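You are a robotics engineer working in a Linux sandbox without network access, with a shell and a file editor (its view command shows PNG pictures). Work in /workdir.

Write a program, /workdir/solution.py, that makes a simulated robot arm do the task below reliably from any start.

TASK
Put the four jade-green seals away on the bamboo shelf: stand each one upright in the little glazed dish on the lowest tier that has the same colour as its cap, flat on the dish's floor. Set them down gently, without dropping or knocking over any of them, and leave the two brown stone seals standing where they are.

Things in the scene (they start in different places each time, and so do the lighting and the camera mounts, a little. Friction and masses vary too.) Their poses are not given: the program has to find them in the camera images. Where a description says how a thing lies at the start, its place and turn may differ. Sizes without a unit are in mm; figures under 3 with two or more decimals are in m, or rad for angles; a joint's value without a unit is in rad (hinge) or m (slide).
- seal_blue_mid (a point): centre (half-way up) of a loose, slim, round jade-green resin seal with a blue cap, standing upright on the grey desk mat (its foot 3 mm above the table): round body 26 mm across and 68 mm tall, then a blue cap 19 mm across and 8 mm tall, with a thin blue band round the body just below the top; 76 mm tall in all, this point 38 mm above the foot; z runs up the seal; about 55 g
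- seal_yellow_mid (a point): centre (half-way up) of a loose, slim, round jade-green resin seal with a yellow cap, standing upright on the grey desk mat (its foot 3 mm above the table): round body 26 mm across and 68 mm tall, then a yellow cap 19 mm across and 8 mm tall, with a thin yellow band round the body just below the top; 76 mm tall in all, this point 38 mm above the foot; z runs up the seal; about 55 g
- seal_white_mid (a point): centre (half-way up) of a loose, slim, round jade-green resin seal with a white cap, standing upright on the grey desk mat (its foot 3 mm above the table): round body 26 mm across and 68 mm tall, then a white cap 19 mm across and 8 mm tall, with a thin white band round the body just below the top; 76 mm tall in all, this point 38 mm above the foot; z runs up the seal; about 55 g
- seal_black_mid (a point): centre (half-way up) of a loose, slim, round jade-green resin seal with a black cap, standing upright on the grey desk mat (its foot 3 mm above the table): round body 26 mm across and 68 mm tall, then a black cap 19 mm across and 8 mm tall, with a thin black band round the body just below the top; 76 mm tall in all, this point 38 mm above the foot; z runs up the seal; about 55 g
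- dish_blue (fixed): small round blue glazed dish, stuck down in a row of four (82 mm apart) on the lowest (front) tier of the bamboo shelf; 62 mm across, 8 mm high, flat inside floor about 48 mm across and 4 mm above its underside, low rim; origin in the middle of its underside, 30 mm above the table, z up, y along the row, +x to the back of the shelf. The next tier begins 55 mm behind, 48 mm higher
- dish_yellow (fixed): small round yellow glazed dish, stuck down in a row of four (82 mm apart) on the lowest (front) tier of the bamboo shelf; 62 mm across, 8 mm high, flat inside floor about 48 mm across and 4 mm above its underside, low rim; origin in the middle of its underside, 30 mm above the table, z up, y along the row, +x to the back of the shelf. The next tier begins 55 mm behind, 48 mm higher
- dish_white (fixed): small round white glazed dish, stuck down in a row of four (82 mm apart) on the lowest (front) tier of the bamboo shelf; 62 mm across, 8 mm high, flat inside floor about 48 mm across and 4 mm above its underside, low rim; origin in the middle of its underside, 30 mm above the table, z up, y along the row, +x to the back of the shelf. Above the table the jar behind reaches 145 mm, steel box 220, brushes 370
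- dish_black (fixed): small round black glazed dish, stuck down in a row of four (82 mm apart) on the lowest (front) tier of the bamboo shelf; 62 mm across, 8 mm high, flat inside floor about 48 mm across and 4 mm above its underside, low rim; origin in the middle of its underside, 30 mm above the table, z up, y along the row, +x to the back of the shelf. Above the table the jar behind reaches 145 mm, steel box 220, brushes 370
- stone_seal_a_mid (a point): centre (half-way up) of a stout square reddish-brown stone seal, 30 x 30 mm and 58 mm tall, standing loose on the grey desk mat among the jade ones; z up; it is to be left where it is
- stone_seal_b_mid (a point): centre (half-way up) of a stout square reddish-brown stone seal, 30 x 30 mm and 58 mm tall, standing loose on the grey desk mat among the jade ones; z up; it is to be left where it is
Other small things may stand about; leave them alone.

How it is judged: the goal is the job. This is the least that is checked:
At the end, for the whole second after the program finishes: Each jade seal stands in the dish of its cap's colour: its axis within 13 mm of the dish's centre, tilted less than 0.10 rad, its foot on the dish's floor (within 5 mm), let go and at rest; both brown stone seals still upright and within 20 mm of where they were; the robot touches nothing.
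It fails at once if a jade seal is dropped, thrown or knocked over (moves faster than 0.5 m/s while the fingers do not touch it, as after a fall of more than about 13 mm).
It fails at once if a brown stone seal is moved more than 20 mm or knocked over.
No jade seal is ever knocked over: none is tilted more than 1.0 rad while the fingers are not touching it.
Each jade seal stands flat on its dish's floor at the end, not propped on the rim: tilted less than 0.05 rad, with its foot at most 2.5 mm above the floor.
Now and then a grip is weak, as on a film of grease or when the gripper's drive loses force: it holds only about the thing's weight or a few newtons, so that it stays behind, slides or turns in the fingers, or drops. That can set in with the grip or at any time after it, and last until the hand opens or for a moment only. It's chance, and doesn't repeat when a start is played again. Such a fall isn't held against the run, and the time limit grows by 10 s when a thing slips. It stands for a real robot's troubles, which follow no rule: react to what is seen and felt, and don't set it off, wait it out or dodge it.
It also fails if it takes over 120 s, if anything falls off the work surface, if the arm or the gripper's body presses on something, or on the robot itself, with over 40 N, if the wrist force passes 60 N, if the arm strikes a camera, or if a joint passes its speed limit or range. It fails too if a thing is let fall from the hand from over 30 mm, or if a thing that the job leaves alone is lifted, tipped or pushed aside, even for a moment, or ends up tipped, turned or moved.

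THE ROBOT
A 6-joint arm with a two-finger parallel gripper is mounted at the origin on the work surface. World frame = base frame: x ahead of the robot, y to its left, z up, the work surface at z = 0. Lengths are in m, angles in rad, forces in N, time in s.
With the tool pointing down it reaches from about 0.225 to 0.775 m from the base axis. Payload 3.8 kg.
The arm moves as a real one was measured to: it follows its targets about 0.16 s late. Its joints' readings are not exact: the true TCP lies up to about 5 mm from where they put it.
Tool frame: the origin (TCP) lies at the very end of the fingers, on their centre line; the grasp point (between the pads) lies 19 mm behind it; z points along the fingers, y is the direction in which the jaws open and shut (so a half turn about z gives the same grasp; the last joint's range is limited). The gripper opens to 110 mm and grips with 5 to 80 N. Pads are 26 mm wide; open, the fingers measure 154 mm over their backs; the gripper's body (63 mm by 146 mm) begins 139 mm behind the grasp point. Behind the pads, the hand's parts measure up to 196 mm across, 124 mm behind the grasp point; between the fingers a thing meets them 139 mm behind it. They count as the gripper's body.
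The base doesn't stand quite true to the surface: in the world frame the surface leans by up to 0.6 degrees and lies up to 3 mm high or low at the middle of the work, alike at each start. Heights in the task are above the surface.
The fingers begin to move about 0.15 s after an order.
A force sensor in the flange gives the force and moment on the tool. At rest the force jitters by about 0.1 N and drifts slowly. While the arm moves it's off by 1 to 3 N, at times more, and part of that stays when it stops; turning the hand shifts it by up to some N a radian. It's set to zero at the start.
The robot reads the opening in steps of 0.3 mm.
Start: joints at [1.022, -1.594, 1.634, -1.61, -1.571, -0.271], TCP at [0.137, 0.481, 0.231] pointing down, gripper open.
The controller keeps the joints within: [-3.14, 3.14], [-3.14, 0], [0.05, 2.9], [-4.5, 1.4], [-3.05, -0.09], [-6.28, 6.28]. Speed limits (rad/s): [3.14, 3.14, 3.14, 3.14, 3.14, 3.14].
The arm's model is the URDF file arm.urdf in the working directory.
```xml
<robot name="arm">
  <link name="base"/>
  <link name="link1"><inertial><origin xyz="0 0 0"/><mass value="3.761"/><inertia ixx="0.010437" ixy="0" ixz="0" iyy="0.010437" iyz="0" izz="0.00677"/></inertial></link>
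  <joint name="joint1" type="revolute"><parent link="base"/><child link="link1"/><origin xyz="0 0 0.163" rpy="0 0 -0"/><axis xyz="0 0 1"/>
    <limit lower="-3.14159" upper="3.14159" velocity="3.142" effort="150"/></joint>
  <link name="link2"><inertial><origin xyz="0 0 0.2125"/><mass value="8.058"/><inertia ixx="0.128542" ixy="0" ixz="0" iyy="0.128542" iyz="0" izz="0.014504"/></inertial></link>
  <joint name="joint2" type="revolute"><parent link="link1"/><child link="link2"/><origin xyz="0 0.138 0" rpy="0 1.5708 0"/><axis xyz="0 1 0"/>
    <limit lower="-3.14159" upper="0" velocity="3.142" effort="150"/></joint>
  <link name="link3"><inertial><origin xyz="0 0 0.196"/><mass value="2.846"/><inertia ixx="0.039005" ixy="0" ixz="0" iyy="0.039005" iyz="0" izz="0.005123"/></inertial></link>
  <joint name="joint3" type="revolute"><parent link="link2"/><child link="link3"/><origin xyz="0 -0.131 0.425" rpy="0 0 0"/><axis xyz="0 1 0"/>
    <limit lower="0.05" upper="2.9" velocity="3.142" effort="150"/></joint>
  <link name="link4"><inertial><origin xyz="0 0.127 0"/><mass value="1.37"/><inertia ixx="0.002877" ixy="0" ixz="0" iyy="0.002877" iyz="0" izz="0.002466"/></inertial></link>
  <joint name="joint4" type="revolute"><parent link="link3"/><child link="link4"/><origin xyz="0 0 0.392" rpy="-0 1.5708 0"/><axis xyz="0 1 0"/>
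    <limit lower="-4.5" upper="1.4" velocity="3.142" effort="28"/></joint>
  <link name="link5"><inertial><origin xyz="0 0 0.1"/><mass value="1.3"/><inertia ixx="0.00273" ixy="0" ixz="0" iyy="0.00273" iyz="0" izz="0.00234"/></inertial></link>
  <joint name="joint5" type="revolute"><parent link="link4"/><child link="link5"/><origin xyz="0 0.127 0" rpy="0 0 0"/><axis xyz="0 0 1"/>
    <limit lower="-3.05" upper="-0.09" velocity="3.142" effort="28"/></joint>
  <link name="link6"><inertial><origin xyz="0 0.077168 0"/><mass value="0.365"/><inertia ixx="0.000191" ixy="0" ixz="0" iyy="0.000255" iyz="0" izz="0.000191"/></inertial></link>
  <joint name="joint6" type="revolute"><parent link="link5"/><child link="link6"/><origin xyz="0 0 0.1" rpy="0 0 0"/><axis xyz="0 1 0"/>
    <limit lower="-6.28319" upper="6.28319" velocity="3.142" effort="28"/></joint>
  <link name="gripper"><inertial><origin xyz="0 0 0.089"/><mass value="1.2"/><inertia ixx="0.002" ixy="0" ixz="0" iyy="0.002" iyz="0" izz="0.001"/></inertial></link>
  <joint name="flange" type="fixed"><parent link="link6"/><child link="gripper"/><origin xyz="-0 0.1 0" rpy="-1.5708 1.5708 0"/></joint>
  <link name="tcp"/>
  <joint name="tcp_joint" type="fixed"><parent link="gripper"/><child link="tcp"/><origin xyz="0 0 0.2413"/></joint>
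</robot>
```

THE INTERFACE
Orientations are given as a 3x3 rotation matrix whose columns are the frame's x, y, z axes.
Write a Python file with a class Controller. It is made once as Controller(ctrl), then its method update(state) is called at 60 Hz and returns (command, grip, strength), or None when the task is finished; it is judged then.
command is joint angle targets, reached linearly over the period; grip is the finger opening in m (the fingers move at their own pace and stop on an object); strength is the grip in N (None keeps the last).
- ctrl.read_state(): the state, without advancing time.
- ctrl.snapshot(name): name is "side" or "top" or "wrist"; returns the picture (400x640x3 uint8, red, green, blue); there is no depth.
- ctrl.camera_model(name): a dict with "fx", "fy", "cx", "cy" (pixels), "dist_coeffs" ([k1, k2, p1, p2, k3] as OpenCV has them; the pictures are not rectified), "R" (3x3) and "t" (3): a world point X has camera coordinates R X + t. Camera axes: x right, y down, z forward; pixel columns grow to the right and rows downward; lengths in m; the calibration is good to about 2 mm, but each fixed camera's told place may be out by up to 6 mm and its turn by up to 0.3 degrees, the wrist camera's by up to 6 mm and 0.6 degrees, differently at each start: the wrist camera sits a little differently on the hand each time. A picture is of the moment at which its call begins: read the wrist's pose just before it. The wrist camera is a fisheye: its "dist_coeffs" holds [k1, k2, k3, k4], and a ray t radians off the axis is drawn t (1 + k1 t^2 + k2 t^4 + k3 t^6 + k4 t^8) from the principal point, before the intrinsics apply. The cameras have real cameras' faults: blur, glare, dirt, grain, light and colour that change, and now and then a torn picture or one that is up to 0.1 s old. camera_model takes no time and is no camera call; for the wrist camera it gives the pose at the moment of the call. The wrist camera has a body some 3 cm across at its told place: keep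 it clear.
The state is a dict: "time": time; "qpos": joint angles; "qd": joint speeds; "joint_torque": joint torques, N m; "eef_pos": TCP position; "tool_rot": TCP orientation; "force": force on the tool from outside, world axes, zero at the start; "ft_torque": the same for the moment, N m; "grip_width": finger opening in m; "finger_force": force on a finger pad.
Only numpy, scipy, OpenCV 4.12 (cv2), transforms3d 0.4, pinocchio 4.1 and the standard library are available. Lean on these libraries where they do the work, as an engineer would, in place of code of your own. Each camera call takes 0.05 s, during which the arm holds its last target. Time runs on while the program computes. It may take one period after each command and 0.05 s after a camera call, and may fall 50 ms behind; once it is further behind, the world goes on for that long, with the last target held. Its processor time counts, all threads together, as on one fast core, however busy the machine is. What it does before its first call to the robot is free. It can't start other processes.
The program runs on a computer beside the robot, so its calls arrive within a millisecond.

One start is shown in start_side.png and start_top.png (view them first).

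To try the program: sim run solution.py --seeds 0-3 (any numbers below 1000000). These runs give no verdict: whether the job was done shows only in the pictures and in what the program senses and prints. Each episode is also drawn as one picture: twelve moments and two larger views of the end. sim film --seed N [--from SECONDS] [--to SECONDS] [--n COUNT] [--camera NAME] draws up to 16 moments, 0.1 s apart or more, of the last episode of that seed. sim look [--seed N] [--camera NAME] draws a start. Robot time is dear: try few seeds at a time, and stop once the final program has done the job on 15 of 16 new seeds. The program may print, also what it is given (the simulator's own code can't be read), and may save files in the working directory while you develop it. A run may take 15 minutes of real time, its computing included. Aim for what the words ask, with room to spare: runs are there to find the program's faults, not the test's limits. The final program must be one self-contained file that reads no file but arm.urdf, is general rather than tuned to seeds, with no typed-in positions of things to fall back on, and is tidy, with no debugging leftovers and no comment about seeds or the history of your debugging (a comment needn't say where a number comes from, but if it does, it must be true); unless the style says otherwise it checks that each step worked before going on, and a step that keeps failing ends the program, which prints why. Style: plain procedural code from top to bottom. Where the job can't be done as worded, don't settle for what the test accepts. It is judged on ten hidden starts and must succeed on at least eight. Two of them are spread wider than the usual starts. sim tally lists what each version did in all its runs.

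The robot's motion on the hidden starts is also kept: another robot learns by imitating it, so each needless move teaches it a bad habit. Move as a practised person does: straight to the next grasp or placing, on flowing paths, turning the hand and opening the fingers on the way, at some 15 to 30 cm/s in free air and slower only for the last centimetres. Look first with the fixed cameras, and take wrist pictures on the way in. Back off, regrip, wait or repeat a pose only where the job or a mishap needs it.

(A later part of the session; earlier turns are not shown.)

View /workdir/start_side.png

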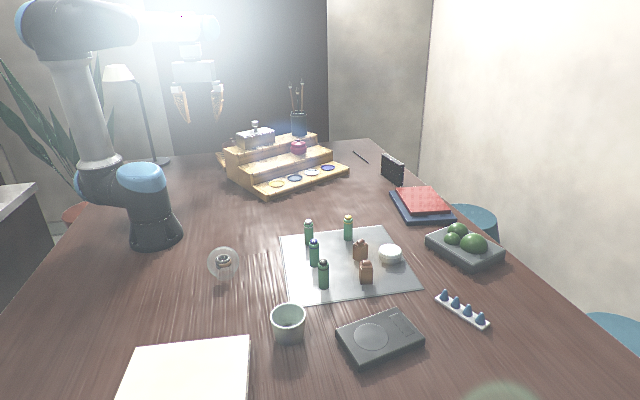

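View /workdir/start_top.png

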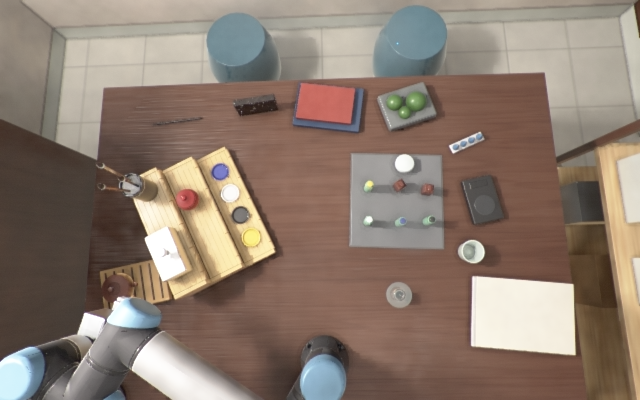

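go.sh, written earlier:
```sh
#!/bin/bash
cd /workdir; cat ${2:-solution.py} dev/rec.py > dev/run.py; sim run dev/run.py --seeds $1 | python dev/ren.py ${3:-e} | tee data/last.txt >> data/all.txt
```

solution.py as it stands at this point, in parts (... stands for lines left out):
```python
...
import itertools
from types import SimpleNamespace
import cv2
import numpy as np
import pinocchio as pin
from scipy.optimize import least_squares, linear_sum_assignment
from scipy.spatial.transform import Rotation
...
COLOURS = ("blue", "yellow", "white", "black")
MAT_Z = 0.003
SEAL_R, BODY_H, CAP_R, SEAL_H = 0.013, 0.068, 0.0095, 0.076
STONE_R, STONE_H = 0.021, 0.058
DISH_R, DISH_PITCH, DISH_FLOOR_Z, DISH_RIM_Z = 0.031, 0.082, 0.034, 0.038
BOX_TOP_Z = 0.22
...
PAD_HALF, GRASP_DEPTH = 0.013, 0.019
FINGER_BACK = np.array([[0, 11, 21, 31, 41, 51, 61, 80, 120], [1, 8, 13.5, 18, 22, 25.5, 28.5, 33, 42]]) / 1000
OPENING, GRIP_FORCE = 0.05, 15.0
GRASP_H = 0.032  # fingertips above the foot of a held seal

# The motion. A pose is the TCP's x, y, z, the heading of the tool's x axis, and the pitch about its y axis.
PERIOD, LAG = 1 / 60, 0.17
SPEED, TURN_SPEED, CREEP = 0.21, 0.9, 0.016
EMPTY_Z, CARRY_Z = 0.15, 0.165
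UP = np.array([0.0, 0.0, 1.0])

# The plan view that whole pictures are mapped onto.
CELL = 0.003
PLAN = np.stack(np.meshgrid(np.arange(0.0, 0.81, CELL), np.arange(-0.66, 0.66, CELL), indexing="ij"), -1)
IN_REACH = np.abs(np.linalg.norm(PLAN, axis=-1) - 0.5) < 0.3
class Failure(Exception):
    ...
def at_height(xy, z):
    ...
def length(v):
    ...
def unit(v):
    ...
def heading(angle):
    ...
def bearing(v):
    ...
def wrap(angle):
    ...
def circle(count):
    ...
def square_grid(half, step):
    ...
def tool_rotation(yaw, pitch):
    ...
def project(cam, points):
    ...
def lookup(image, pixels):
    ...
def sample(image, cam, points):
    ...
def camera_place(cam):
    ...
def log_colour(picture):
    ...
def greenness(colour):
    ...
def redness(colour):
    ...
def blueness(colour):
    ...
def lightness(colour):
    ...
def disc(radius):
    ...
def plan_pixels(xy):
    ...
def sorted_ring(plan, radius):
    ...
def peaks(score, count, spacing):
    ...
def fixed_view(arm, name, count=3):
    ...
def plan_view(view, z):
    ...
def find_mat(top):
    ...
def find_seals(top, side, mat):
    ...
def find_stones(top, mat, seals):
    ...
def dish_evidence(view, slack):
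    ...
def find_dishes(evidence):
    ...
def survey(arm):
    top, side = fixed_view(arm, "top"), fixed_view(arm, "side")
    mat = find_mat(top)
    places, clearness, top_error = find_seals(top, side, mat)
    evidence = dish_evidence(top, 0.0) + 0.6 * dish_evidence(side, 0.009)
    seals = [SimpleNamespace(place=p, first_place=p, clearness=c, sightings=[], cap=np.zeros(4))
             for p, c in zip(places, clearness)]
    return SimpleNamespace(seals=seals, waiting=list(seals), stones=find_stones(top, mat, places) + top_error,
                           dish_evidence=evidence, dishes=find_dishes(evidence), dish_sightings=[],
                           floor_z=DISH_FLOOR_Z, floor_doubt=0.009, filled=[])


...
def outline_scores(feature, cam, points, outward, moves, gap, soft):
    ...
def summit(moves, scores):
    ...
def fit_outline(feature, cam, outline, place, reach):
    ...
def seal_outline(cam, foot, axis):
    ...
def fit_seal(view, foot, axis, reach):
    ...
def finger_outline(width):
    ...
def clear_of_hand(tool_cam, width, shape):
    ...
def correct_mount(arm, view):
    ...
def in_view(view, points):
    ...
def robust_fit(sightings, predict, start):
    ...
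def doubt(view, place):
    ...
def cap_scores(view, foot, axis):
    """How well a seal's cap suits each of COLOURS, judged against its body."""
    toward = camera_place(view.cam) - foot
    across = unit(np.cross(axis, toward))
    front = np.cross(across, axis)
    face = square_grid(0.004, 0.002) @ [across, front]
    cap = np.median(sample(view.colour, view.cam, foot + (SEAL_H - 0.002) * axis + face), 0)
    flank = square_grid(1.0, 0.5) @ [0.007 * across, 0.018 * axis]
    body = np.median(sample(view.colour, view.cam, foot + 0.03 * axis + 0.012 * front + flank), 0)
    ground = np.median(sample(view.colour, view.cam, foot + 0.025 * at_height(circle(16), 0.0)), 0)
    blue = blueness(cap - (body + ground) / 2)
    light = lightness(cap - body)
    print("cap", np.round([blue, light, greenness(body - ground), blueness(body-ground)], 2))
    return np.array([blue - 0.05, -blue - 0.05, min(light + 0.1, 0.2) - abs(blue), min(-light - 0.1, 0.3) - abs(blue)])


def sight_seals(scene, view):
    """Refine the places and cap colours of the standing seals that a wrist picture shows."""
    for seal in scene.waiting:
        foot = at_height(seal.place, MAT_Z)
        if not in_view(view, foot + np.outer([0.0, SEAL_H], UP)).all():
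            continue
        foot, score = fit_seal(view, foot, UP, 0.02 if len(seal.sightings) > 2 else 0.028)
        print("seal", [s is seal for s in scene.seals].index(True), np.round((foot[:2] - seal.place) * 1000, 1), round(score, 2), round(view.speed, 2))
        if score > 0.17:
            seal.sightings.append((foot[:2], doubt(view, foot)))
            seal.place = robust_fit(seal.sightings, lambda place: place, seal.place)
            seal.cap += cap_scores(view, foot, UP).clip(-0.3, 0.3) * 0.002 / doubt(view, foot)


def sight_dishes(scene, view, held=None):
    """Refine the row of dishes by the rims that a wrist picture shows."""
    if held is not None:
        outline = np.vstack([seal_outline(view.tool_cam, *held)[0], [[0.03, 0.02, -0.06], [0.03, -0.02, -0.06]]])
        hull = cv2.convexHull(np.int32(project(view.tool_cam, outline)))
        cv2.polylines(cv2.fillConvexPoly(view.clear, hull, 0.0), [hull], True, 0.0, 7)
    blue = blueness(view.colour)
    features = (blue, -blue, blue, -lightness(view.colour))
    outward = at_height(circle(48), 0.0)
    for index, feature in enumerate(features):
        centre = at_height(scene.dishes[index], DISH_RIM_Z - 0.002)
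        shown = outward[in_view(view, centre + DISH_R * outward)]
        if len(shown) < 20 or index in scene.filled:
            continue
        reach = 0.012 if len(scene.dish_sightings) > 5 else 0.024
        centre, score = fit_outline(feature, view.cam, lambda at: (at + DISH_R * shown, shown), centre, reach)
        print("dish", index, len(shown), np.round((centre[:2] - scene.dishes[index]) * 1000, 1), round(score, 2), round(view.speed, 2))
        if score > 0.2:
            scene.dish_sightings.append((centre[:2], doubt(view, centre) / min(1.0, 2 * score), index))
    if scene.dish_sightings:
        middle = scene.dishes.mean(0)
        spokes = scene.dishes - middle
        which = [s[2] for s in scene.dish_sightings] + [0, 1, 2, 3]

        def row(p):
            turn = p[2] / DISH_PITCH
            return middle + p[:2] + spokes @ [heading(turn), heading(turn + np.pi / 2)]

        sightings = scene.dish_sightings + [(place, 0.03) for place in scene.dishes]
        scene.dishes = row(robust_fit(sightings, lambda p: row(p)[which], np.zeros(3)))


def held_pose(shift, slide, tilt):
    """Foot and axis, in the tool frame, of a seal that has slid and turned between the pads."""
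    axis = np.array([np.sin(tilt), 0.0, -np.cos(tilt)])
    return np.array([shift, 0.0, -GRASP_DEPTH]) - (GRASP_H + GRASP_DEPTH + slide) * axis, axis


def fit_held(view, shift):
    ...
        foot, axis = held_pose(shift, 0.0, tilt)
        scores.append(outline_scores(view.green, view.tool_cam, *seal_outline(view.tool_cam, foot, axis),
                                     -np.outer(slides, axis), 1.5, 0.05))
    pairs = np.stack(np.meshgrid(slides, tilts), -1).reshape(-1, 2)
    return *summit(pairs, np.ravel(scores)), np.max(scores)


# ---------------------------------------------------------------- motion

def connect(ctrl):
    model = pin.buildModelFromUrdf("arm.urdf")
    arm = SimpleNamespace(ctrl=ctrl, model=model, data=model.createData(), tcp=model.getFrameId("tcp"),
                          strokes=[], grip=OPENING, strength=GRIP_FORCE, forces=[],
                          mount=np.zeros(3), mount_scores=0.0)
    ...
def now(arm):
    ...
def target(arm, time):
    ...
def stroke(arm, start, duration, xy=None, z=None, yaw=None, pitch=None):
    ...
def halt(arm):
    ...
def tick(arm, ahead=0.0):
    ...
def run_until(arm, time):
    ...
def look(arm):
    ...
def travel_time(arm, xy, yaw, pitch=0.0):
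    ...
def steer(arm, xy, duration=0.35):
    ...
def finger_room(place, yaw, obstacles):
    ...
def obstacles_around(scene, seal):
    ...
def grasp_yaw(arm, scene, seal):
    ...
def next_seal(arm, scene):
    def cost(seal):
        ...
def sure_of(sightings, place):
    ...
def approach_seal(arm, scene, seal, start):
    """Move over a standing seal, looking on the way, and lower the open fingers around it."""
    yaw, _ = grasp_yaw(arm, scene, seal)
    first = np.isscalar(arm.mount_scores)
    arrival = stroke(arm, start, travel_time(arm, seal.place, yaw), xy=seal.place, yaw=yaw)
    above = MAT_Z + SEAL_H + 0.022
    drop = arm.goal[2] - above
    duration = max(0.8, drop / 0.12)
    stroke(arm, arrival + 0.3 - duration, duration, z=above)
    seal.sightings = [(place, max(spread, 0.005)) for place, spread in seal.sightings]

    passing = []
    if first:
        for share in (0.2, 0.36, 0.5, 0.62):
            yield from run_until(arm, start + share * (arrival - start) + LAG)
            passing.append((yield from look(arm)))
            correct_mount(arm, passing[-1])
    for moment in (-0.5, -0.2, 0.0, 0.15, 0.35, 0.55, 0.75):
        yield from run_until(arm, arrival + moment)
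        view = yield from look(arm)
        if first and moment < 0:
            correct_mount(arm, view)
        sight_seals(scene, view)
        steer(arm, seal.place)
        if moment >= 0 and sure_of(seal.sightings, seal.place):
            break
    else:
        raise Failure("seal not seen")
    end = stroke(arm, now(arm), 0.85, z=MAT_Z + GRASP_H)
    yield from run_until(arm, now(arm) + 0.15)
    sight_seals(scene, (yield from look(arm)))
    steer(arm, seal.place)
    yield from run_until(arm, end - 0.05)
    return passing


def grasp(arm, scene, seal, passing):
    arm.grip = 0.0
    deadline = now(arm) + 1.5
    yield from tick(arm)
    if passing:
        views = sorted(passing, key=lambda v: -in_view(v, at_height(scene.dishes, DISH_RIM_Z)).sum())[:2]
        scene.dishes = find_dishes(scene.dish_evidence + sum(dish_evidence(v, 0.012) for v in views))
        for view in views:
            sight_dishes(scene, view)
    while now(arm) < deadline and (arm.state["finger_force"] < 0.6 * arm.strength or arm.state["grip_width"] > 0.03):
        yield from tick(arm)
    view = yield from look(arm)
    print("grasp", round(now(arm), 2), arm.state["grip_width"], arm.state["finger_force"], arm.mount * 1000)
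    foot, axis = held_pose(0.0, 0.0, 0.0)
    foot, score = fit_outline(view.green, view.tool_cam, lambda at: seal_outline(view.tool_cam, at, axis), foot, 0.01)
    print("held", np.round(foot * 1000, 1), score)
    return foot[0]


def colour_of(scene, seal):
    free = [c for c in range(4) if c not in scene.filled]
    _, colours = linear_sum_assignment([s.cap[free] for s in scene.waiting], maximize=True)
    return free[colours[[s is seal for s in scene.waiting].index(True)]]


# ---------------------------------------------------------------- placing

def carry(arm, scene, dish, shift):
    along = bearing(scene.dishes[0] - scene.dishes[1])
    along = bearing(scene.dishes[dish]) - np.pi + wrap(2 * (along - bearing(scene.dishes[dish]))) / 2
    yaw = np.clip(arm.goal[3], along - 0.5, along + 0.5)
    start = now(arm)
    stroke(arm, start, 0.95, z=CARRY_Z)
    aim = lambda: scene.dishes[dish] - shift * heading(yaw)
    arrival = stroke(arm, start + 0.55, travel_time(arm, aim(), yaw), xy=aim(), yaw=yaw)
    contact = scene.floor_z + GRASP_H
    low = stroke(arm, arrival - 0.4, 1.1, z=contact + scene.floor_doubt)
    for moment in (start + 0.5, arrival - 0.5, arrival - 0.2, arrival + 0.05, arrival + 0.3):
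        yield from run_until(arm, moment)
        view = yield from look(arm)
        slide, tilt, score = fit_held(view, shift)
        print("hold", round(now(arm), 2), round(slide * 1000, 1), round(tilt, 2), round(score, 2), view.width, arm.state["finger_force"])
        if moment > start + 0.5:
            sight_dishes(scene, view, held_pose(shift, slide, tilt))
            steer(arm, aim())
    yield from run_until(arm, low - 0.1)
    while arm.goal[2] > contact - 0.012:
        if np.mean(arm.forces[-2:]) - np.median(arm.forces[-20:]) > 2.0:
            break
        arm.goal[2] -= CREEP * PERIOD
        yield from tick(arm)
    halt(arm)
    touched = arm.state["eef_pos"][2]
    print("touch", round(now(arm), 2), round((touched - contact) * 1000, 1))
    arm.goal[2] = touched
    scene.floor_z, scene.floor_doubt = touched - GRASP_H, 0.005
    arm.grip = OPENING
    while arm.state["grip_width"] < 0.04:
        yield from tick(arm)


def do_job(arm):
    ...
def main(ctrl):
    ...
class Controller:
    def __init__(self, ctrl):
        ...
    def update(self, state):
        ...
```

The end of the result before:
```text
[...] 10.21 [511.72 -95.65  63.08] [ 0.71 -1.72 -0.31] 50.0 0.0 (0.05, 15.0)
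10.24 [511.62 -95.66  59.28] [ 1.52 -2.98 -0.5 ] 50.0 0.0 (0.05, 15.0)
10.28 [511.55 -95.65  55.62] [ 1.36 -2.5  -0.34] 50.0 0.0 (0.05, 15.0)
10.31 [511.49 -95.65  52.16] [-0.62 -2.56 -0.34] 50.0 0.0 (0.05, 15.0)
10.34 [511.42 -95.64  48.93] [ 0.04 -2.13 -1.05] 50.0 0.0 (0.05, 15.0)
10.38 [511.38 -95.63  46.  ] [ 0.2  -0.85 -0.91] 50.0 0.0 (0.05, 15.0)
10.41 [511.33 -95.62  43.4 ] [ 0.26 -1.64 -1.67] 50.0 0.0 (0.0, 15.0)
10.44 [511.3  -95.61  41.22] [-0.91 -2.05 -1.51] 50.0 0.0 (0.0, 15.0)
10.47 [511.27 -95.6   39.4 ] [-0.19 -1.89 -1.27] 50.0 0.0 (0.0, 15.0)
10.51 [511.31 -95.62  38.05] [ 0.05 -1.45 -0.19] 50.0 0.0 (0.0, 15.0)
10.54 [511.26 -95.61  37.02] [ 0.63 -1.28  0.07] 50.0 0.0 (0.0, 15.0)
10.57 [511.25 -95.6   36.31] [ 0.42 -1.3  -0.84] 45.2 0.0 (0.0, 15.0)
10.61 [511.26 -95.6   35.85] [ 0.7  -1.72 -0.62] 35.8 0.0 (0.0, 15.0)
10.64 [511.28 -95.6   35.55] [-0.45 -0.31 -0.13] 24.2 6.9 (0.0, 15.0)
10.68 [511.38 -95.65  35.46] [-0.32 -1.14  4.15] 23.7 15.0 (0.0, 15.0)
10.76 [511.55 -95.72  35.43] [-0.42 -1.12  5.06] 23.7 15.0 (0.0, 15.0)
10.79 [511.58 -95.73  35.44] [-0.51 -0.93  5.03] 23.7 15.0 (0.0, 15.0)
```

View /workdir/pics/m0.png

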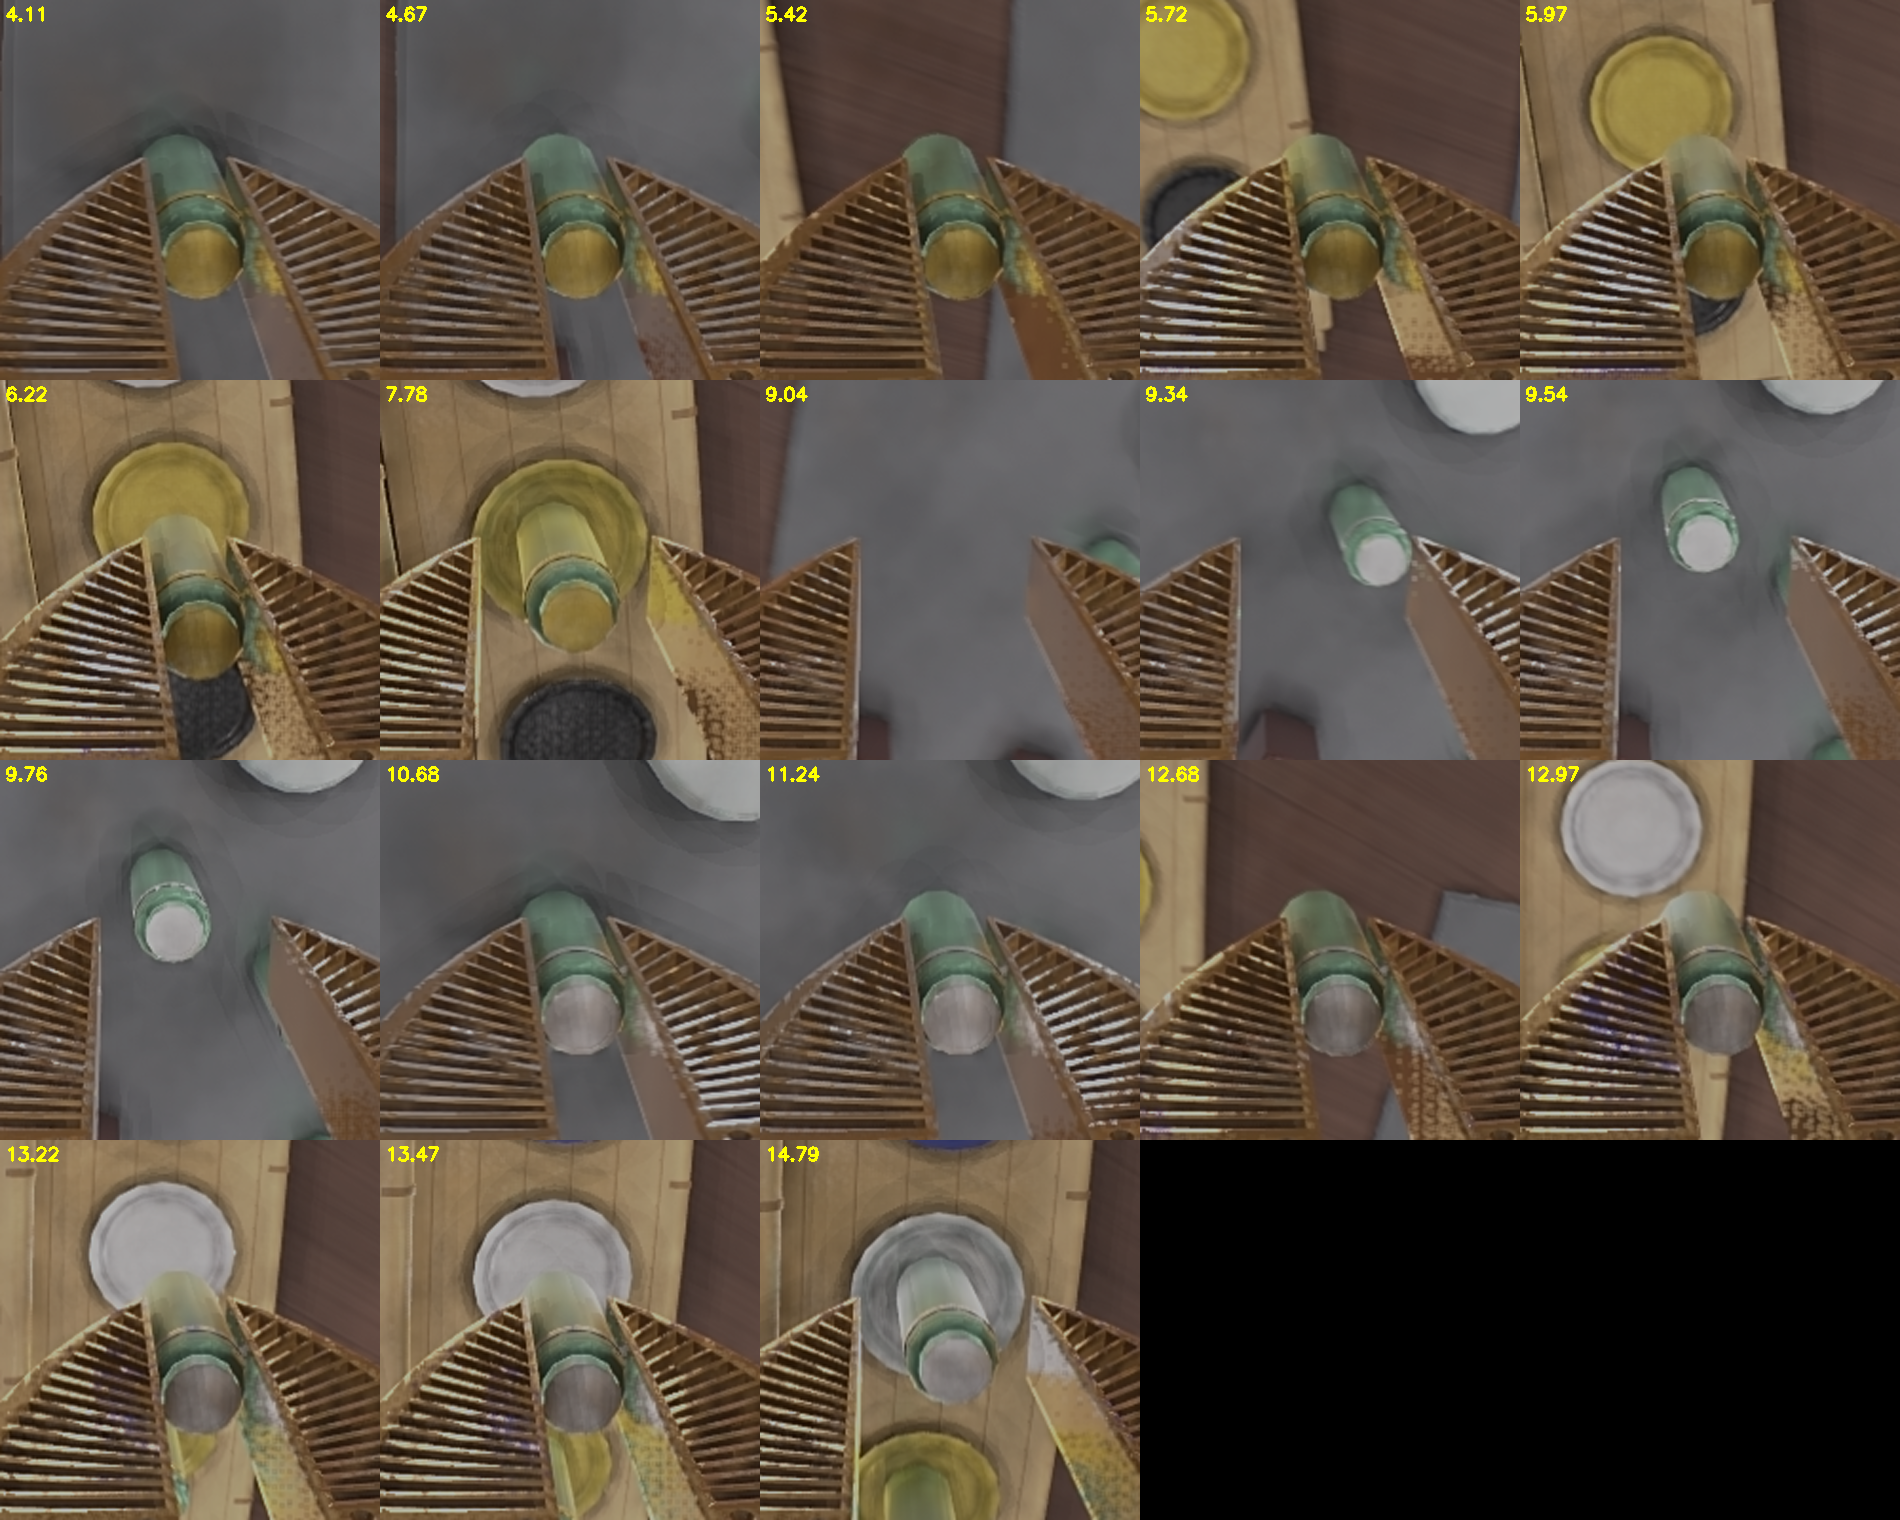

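```bash
cd /workdir; python - <<'E'
s=open('solution.py').read()
a=s.index("def held_pose");b=s.index("# ---------------------------------------------------------------- motion")
s=s[:a]+'''def head_pattern(view, feet, axis):
    """Colours over the cap, shoulder and band of a held seal, for each of its possible feet in the tool frame."""
    across = np.array([0.0, 1.0, 0.0])
    front = np.cross(across, axis) * np.sign(np.cross(across, axis) @ (camera_place(view.tool_cam) - feet[0]))
    cap = SEAL_H * axis + square_grid(0.006, 0.002) @ [across, front]
    profile = ([(SEAL_R, h) for h in np.arange(0.046, 0.066, 0.002)] + [(0.0118, BODY_H), (0.0105, BODY_H)]
               + [(CAP_R, h) for h in (0.07, 0.073, 0.076)] + [(0.008, SEAL_H)])
    arc = heading(np.linspace(-0.6, 0.6, 7)) @ [front, across]
    points = np.vstack([cap] + [h * axis + r * arc for r, h in profile])
    colours = sample(view.colour, view.tool_cam, feet[:, None] + points)
    colours -= colours.mean(1, keepdims=True)
    colours -= 0.6 * colours.mean(2, keepdims=True)
    return unit(colours.reshape(len(feet), -1) + 1e-6)


def measure_slide(view, hold):
    """How far the seal has slid out of the fingers since the grasp, and the match that this rests on."""
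    slides = np.arange(-0.015, 0.04, 0.001)
    match = head_pattern(view, hold.foot - np.outer(slides, hold.axis), hold.axis) @ hold.pattern
    return slides[match.argmax()], match.max()


'''+s[b:]
s=s.replace('''    foot, axis = held_pose(0.0, 0.0, 0.0)
''','''    foot, axis = np.array([0, 0, GRASP_H]), -UP
''').replace('''    return foot[0]
''','''    foot[1] = 0
    return SimpleNamespace(foot=foot, axis=axis, pattern=head_pattern(view, foot[None], axis)[0])
''').replace("def carry(arm, scene, dish, shift):","def carry(arm, scene, dish, hold):\n    shift = hold.foot[0]")
s=s.replace("slide, tilt, score = fit_held(view, shift)","slide, score = measure_slide(view, hold); tilt=0").replace("held_pose(shift, slide, tilt)","(hold.foot, hold.axis)")
s=s.replace("end - 0.05)","end + 0.02)").replace("0.9, 0.016","0.9, 0.012").replace("floor_doubt=0.009","floor_doubt=0.006").replace("touched - GRASP_H, 0.005","touched - GRASP_H, 0.004")
s=s.replace('print("seal"','0 and print("seal"').replace('print("dish"','0 and print("dish"').replace('print("cap"','0 and print("cap"')
open('solution.py','w').write(s)
E
dev/go.sh 0,2,5,9,11,15; cat data/last.txt
```

```text
seed 0: ran (25.04 s, 0.23 s of it while the program computed)
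  peaks (forces smoothed over 0.04 s; joint_speed as a share of its limit): {'wrist_N': 8.23, 'joint_speed': 0.29}
  printed:
    grasp 4.24 0.02367 14.999876067020068 [ 6.38786179 -1.         -0.32574043]
    held [ 2.2 -0.2 32. ] 0.29697308
    colour yellow [-0.37  0.13  0.13 -0.63] fixed err [1. 1.]
    hold 4.81 0.0 0 0.96 0.02367 14.999556130669589
    hold 5.33 0.0 0 0.94 0.02367 14.999549529973706
    hold 5.62 0.0 0 0.88 0.02367 14.999558082013209
    hold 5.88 0.0 0 0.87 0.02367 14.999564846244198
    hold 6.12 0.0 0 0.87 0.02367 14.999539340864203
    touch 6.94 0.8
    placed [-2.7 15.3] 0.18
    grasp 10.18 0.023407 14.999833758258774 [ 6.38786179 -1.         -0.32574043]
    held [-9.4  0.4 32. ] 0.17983703
    colour white [-0.1  -0.3   0.51 -0.72] fixed err [-6. -5.]
    hold 10.74 0.0 0 0.83 0.023407 14.999612985866833
    hold 11.49 0.0 0 0.81 0.023407 14.999578443651771
    hold 11.79 0.0 0 0.73 0.023407 14.999602623384973
    hold 12.04 -1.0 0 0.61 0.023407 14.999760895206009
    hold 12.29 -1.0 0 0.59 0.023407 14.999707403494043
    touch 13.01 0.0
    placed [-11.5  -4.6] 0.18
    grasp 17.02 0.023407 14.999981146927723 [ 6.38786179 -1.         -0.32574043]
    held [-5.6 -2.4 32. ] 0.19121318
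    colour blue [ 0.68 -1.11 -1.01 -0.66] fixed err [ 1. -1.]
    hold 17.59 0.0 0 0.98 0.023407 14.999935905636903
    hold 18.68 0.0 0 0.94 0.023407 14.999931727751346
    hold 18.98 1.0 0 0.93 0.023407 14.999977665816004
    hold 19.23 1.0 0 0.91 0.023407 14.99996860074134
    hold 19.48 0.0 0 0.9 0.023407 14.999956290823775
    touch 20.19 0.1
    placed [-4.6 -1.7] 0.36
    Stopped: seal not seen
seed 2: ran (32.42 s, 0.32 s of it while the program computed)
  peaks (forces smoothed over 0.04 s; joint_speed as a share of its limit): {'wrist_N': 27.54, 'joint_speed': 0.25}
  printed:
    grasp 4.63 0.023407 15.000062117272819 [ 6.84332099 -0.62153109  4.72516717]
    held [ 1.9 -0.2 32. ] 0.25555468
    colour white [-0.08 -0.17  0.42 -0.66] fixed err [2. 3.]
    hold 5.2 39.0 0 0.4 0.01578 0.0
    hold 6.15 -15.0 0 0.05 0.000526 0.0
    hold 6.45 -14.0 0 0.06 0.000526 0.0
    hold 6.7 -15.0 0 0.09 0.000526 0.0
    hold 6.95 -15.0 0 0.11 0.000526 0.0
    touch 8.68 -10.2
    placed [-18.7   9.8] 0.12
    grasp 11.78 0.023143999999999998 14.99985175373828 [ 6.84332099 -0.62153109  4.72516717]
    held [ 1.1  0.6 32. ] 0.3935245
    colour yellow [-0.67  0.67 -0.42 -0.67] fixed err [ 6. 11.]
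    hold 12.35 39.0 0 0.41 0.015254 0.0
    hold 12.97 39.0 0 0.45 0.000526 0.0
    hold 13.27 39.0 0 0.38 0.000526 0.0
    hold 13.52 -15.0 0 0.18 0.000526 0.0
    hold 13.77 -14.0 0 0.0 0.000526 0.0
    touch 15.35 -10.4
    placed [-3.3 14. ] 0.19
    grasp 18.85 0.023143999999999998 14.999931201501688 [ 6.84332099 -0.62153109  4.72516717]
    held [ 0.9 -3.3 32. ] 0.38215372
    colour black [-0.09 -0.22 -0.44  0.3 ] fixed err [4. 7.]
    hold 19.42 0.0 0 1.0 0.023143999999999998 14.99955396328998
    hold 20.82 0.0 0 0.95 0.023143999999999998 14.999491450568154
    hold 21.12 0.0 0 0.9 0.023143999999999998 14.999389489956787
    hold 21.37 0.0 0 0.86 0.023143999999999998 14.999525097965343
    hold 21.62 0.0 0 0.84 0.023143999999999998 14.999468193667802
    touch 21.85 18.9
    placed [-1.  -1.9] 0.39
    grasp 26.18 0.023143999999999998 14.999675138520843 [ 6.84332099 -0.62153109  4.72516717]
    held [ 0.4 -3.5 32. ] 0.33721212
    colour blue [ 1.39 -1.41 -1.41 -1.29] fixed err [5. 4.]
    hold 26.75 0.0 0 1.0 0.023143999999999998 14.999318866857045
    hold 28.55 0.0 0 0.98 0.023143999999999998 14.999458161437342
    hold 28.85 0.0 0 0.95 0.023143999999999998 14.99941375392558
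    hold 29.1 0.0 0 0.93 0.023143999999999998 14.999474135171585
    hold 29.35 0.0 0 0.82 0.023143999999999998 14.999264618842085
    touch 29.87 2.9
    placed [-0.9 -1.6] 0.34
seed 5: ran (32.76 s, 0.24 s of it while the program computed)
  peaks (forces smoothed over 0.04 s; joint_speed as a share of its limit): {'wrist_N': 9.42, 'joint_speed': 0.33}
  printed:
    grasp 4.29 0.023407 14.999655058815051 [-0.69575051 -1.85167849  6.27577766]
    held [-0.1  0.1 32. ] 0.54388726
    colour white [-0.1  -0.14  0.45 -0.69] fixed err [-7.  2.]
    hold 4.86 0.0 0 0.61 0.023407 14.999844676262555
    hold 6.24 0.0 0 0.71 0.023407 14.999854667292638
    hold 6.54 0.0 0 0.71 0.023407 14.999860729282375
    hold 6.79 0.0 0 0.71 0.023407 14.999827813033235
    hold 7.04 0.0 0 0.69 0.023407 14.999904014749745
    touch 7.86 0.8
    placed [-0.4 -0.2] 0.56
    grasp 11.34 0.023407 15.000057130532838 [-0.69575051 -1.85167849  6.27577766]
    held [ 1.3 -1.4 32. ] 0.31983566
    colour black [-0.17 -0.18 -0.85  0.83] fixed err [-7.  3.]
    hold 11.91 0.0 0 1.0 0.023407 14.999859047443067
    hold 12.72 0.0 0 0.99 0.023407 14.999845583648295
    hold 13.03 0.0 0 0.99 0.023407 14.999858644503092
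    hold 13.28 0.0 0 0.96 0.023407 14.999848752687939
    hold 13.53 0.0 0 0.96 0.023407 14.999826001658079
    touch 14.24 0.0
    placed [-1.3 -1.5] 0.52
    grasp 18.52 0.023407 14.999955640540907 [-0.69575051 -1.85167849  6.27577766]
    held [ 2.1  0.  32. ] 0.33185878
    colour yellow [-1.25  1.25 -1.25 -1.25] fixed err [-7.  4.]
    hold 19.09 0.0 0 1.0 0.023407 14.999996782072635
    hold 20.79 0.0 0 0.96 0.023407 15.000052839011406
    hold 21.09 0.0 0 0.94 0.023407 15.00001391725231
    hold 21.34 0.0 0 0.93 0.023407 14.999987059957736
    hold 21.59 0.0 0 0.93 0.023407 15.000018720485482
    touch 22.31 0.0
    placed [-3.2 -0.2] 0.45
    grasp 26.51 0.023407 14.999973819298873 [-0.69575051 -1.85167849  6.27577766]
    held [ 2.5 -1.1 32. ] 0.2947769
    colour blue [ 1.53 -1.53 -1.53 -1.53] fixed err [-5.  4.]
    hold 27.07 0.0 0 1.0 0.023407 15.000002569534292
    hold 28.68 0.0 0 0.94 0.023407 14.999963931570317
    hold 28.98 0.0 0 0.91 0.023407 14.999976208186627
    hold 29.23 1.0 0 0.88 0.023407 14.999975806978973
    hold 29.48 0.0 0 0.93 0.023407 14.99998575971457
    touch 30.21 -0.1
    placed [ 2.2 -0.6] 0.57
seed 9: ran (38.11 s, 0.23 s of it while the program computed)
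  peaks (forces smoothed over 0.04 s; joint_speed as a share of its limit): {'wrist_N': 9.2, 'joint_speed': 0.34}
  printed:
    grasp 4.62 0.023407 14.99989785387005 [ 2.69294783 -2.43728113  2.26577121]
    held [ 2.1 -0.8 32. ] 0.25670534
    colour yellow [-0.76  0.76 -0.67 -0.76] fixed err [-2. -1.]
    hold 5.19 0.0 0 1.0 0.023407 15.000027318607081
    hold 6.79 0.0 0 0.95 0.023407 14.999988031080111
    hold 7.09 0.0 0 0.95 0.023407 15.000049548497845
    hold 7.34 0.0 0 0.94 0.023407 14.999939169749013
    hold 7.59 0.0 0 0.93 0.023407 14.999965078748595
    touch 8.36 1.4
    placed [ 0.8 -0.8] 0.41
    grasp 13.06 0.023407 15.000010816515896 [ 2.69294783 -2.43728113  2.26577121]
    held [ 6.6 -4.  32. ] 0.2953544
    colour blue [ 0.74 -0.74 -0.74 -0.65] fixed err [-1.  0.]
    hold 13.62 0.0 0 1.0 0.023407 15.000104772166196
    hold 15.24 0.0 0 0.81 0.023407 14.999922681008684
    hold 15.54 0.0 0 0.76 0.023407 15.0000331973024
    hold 15.79 0.0 0 0.67 0.023407 14.999934510433377
    hold 16.04 0.0 0 0.87 0.023407 15.000040165250539
    touch 16.79 -0.3
    placed [7.7 0.2] 0.54
    grasp 21.18 0.023407 14.999881492653344 [ 2.69294783 -2.43728113  2.26577121]
    held [ 1.7 -0.8 32. ] 0.26278836
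    colour white [-0.33 -0.25  1.05 -1.39] fixed err [-9.  6.]
    hold 21.74 0.0 0 0.87 0.023407 14.999880755880781
    hold 24.34 0.0 0 0.46 0.023407 14.999975325250503
    hold 24.64 0.0 0 0.49 0.023407 14.999962900171298
    hold 24.89 0.0 0 0.36 0.023407 14.999918516187023
    hold 25.14 0.0 0 0.46 0.023407 15.000011560059363
    touch 25.82 0.5
    placed [ 0.2 -0.7] 0.42
    grasp 31.14 0.023407 15.000153870843747 [ 2.69294783 -2.43728113  2.26577121]
    held [ 0.3 -3.4 32. ] 0.3668927
    colour black [-0.15 -0.26 -1.14  1.03] fixed err [-1.  1.]
    hold 31.71 0.0 0 0.95 0.023407 14.999940650491013
    hold 33.99 0.0 0 0.88 0.023407 14.999855629378622
    hold 34.29 0.0 0 0.87 0.023407 14.999814817501544
    hold 34.54 0.0 0 0.86 0.023407 14.999927031658551
    hold 34.79 0.0 0 0.87 0.023407 14.999961211614377
    touch 35.56 -0.5
    placed [-0.1 -0.8] 0.5
seed 11: ran (36.98 s, 0.29 s of it while the program computed)
  peaks (forces smoothed over 0.04 s; joint_speed as a share of its limit): {'wrist_N': 7.89, 'joint_speed': 0.32}
  printed:
    grasp 4.46 0.023407 14.999980258396022 [ 6.83424426 -1.42365746  0.60303662]
    held [ 0.8 -3.6 32. ] 0.35652477
    colour yellow [-0.62  0.62 -0.6  -0.62] fixed err [-2.  4.]
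    hold 5.03 0.0 0 1.0 0.023407 14.999922839126949
    hold 6.03 0.0 0 0.95 0.023407 14.99991774073937
    hold 6.33 0.0 0 0.92 0.023407 14.999959383731358
    hold 6.58 0.0 0 0.92 0.023407 14.999904880190531
    hold 6.83 0.0 0 0.91 0.023407 14.999985038559434
    touch 7.64 0.8
    placed [ 1.2 -1.5] 0.28
    grasp 12.07 0.023407 14.999942905689068 [ 6.83424426 -1.42365746  0.60303662]
    held [ 3.1 -4.2 32. ] 0.36667952
    colour black [-0.18 -0.15 -0.9   0.84] fixed err [-3.  2.]
    hold 12.64 0.0 0 0.99 0.023407 14.999987726436075
    hold 14.61 0.0 0 0.91 0.023407 14.999984563137332
    hold 14.91 0.0 0 0.89 0.023407 15.000039047700966
    hold 15.16 0.0 0 0.88 0.023407 14.999958036797807
    hold 15.41 0.0 0 0.92 0.023407 15.000045534586661
    touch 16.11 0.2
    placed [ 2.5 -0.9] 0.45
    grasp 20.46 0.023407 15.000003595199338 [ 6.83424426 -1.42365746  0.60303662]
    held [-0.  -3.2 32. ] 0.37307632
    colour white [-0.22 -0.3   1.   -1.57] fixed err [-4.  7.]
    hold 21.02 0.0 0 0.99 0.023407 14.999903513122632
    hold 23.36 0.0 0 0.85 0.023407 14.999879611492837
    hold 23.66 0.0 0 0.75 0.023407 14.999915486746538
    hold 23.91 0.0 0 0.71 0.023407 14.99984404171963
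    hold 24.16 0.0 0 0.66 0.023407 14.999930741450758
    touch 24.88 0.0
    placed [ 0.4 -0.7] 0.35
    grasp 29.93 0.023407 14.999625199648335 [ 6.83424426 -1.42365746  0.60303662]
    held [ 2.4 -3.6 32. ] 0.38902357
    colour blue [ 1.31 -1.31 -1.31 -1.29] fixed err [-4.  1.]
    hold 30.49 0.0 0 0.99 0.023407 14.99997927918014
    hold 32.88 0.0 0 0.92 0.023407 14.999964981910079
    hold 33.17 0.0 0 0.92 0.023407 14.999954495900871
    hold 33.42 1.0 0 0.89 0.023407 14.99999096124724
    hold 33.67 0.0 0 0.9 0.023407 14.999958203929555
    touch 34.41 -0.2
    placed [ 1.  -1.4] 0.51
seed 15: ran (30.02 s, 0.23 s of it while the program computed)
  peaks (forces smoothed over 0.04 s; joint_speed as a share of its limit): {'wrist_N': 22.69, 'joint_speed': 0.32}
  printed:
    grasp 4.17 0.023407 15.0000015513033 [ 1.42091853  7.34161609 -5.89761157]
    held [ 0.5 -3.  32. ] 0.42671672
    colour black [-0.11 -0.13 -0.71  0.69] fixed err [-3.  3.]
    hold 4.74 0.0 0 0.99 0.023407 14.999722522198411
    hold 5.58 0.0 0 0.98 0.023407 14.999649306071063
    hold 5.88 0.0 0 0.96 0.023407 14.999637295517019
    hold 6.12 1.0 0 0.96 0.023407 14.999763494673424
    hold 6.38 0.0 0 0.96 0.023407 14.999586492413002
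    touch 7.21 0.7
    placed [ 0.9 -1. ] 0.49
    grasp 10.18 0.023407 14.999828392783456 [ 1.42091853  7.34161609 -5.89761157]
    held [ 0.9 -3.3 32. ] 0.38194728
    colour yellow [-0.99  0.99 -0.89 -0.99] fixed err [-3.  1.]
    hold 10.74 0.0 0 1.0 0.023407 14.999512353022055
    hold 11.43 0.0 0 0.98 0.023407 14.999529213641836
    hold 11.72 0.0 0 0.96 0.023407 14.999551302524878
    hold 11.97 0.0 0 0.95 0.023407 14.999585368941553
    hold 12.22 0.0 0 0.95 0.023407 14.999397877090814
    touch 12.94 0.0
    placed [ 0.3 -1.3] 0.41
    grasp 16.32 0.023407 14.999983678412159 [ 1.42091853  7.34161609 -5.89761157]
    held [ 0.7 -2.8 32. ] 0.3523462
    colour white [-0.43  0.06  0.49 -1.11] fixed err [-5.  5.]
    hold 16.89 39.0 0 0.47 0.016042999999999998 0.0
    hold 18.19 33.0 0 0.11 0.000526 0.0
    hold 18.49 38.0 0 0.35 0.000526 0.0
    hold 18.74 38.0 0 0.36 0.000526 0.0
    hold 18.99 39.0 0 0.39 0.000526 0.0
    touch 20.56 -10.2
    placed [-8.4 16.6] 0.11
    grasp 24.54 0.023143999999999998 14.999733113919191 [ 1.42091853  7.34161609 -5.89761157]
    held [ 1.9 -3.3 32. ] 0.3948565
    colour blue [ 1.53 -1.58 -1.58 -1.05] fixed err [-1.  1.]
    hold 25.11 0.0 0 0.99 0.023143999999999998 14.999754095411841
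    hold 26.36 0.0 0 0.94 0.023143999999999998 14.999759546867994
    hold 26.66 1.0 0 0.9 0.023143999999999998 14.999828796439388
    hold 26.91 1.0 0 0.91 0.023143999999999998 14.999680017841794
    hold 27.16 1.0 0 0.9 0.023143999999999998 14.999648123751458
    touch 27.48 10.4
    placed [ 2.1 -1.1] 0.53
seed 0 drawn, picture: /workdir/pics/film_36_0.png
seed 2 drawn, picture: /workdir/pics/film_36_2.png
seed 5 drawn, picture: /workdir/pics/film_36_5.png
seed 9 drawn, picture: /workdir/pics/film_36_9.png
seed 11 drawn, picture: /workdir/pics/film_36_11.png
seed 15 drawn, picture: /workdir/pics/film_36_15.png
6 run
```

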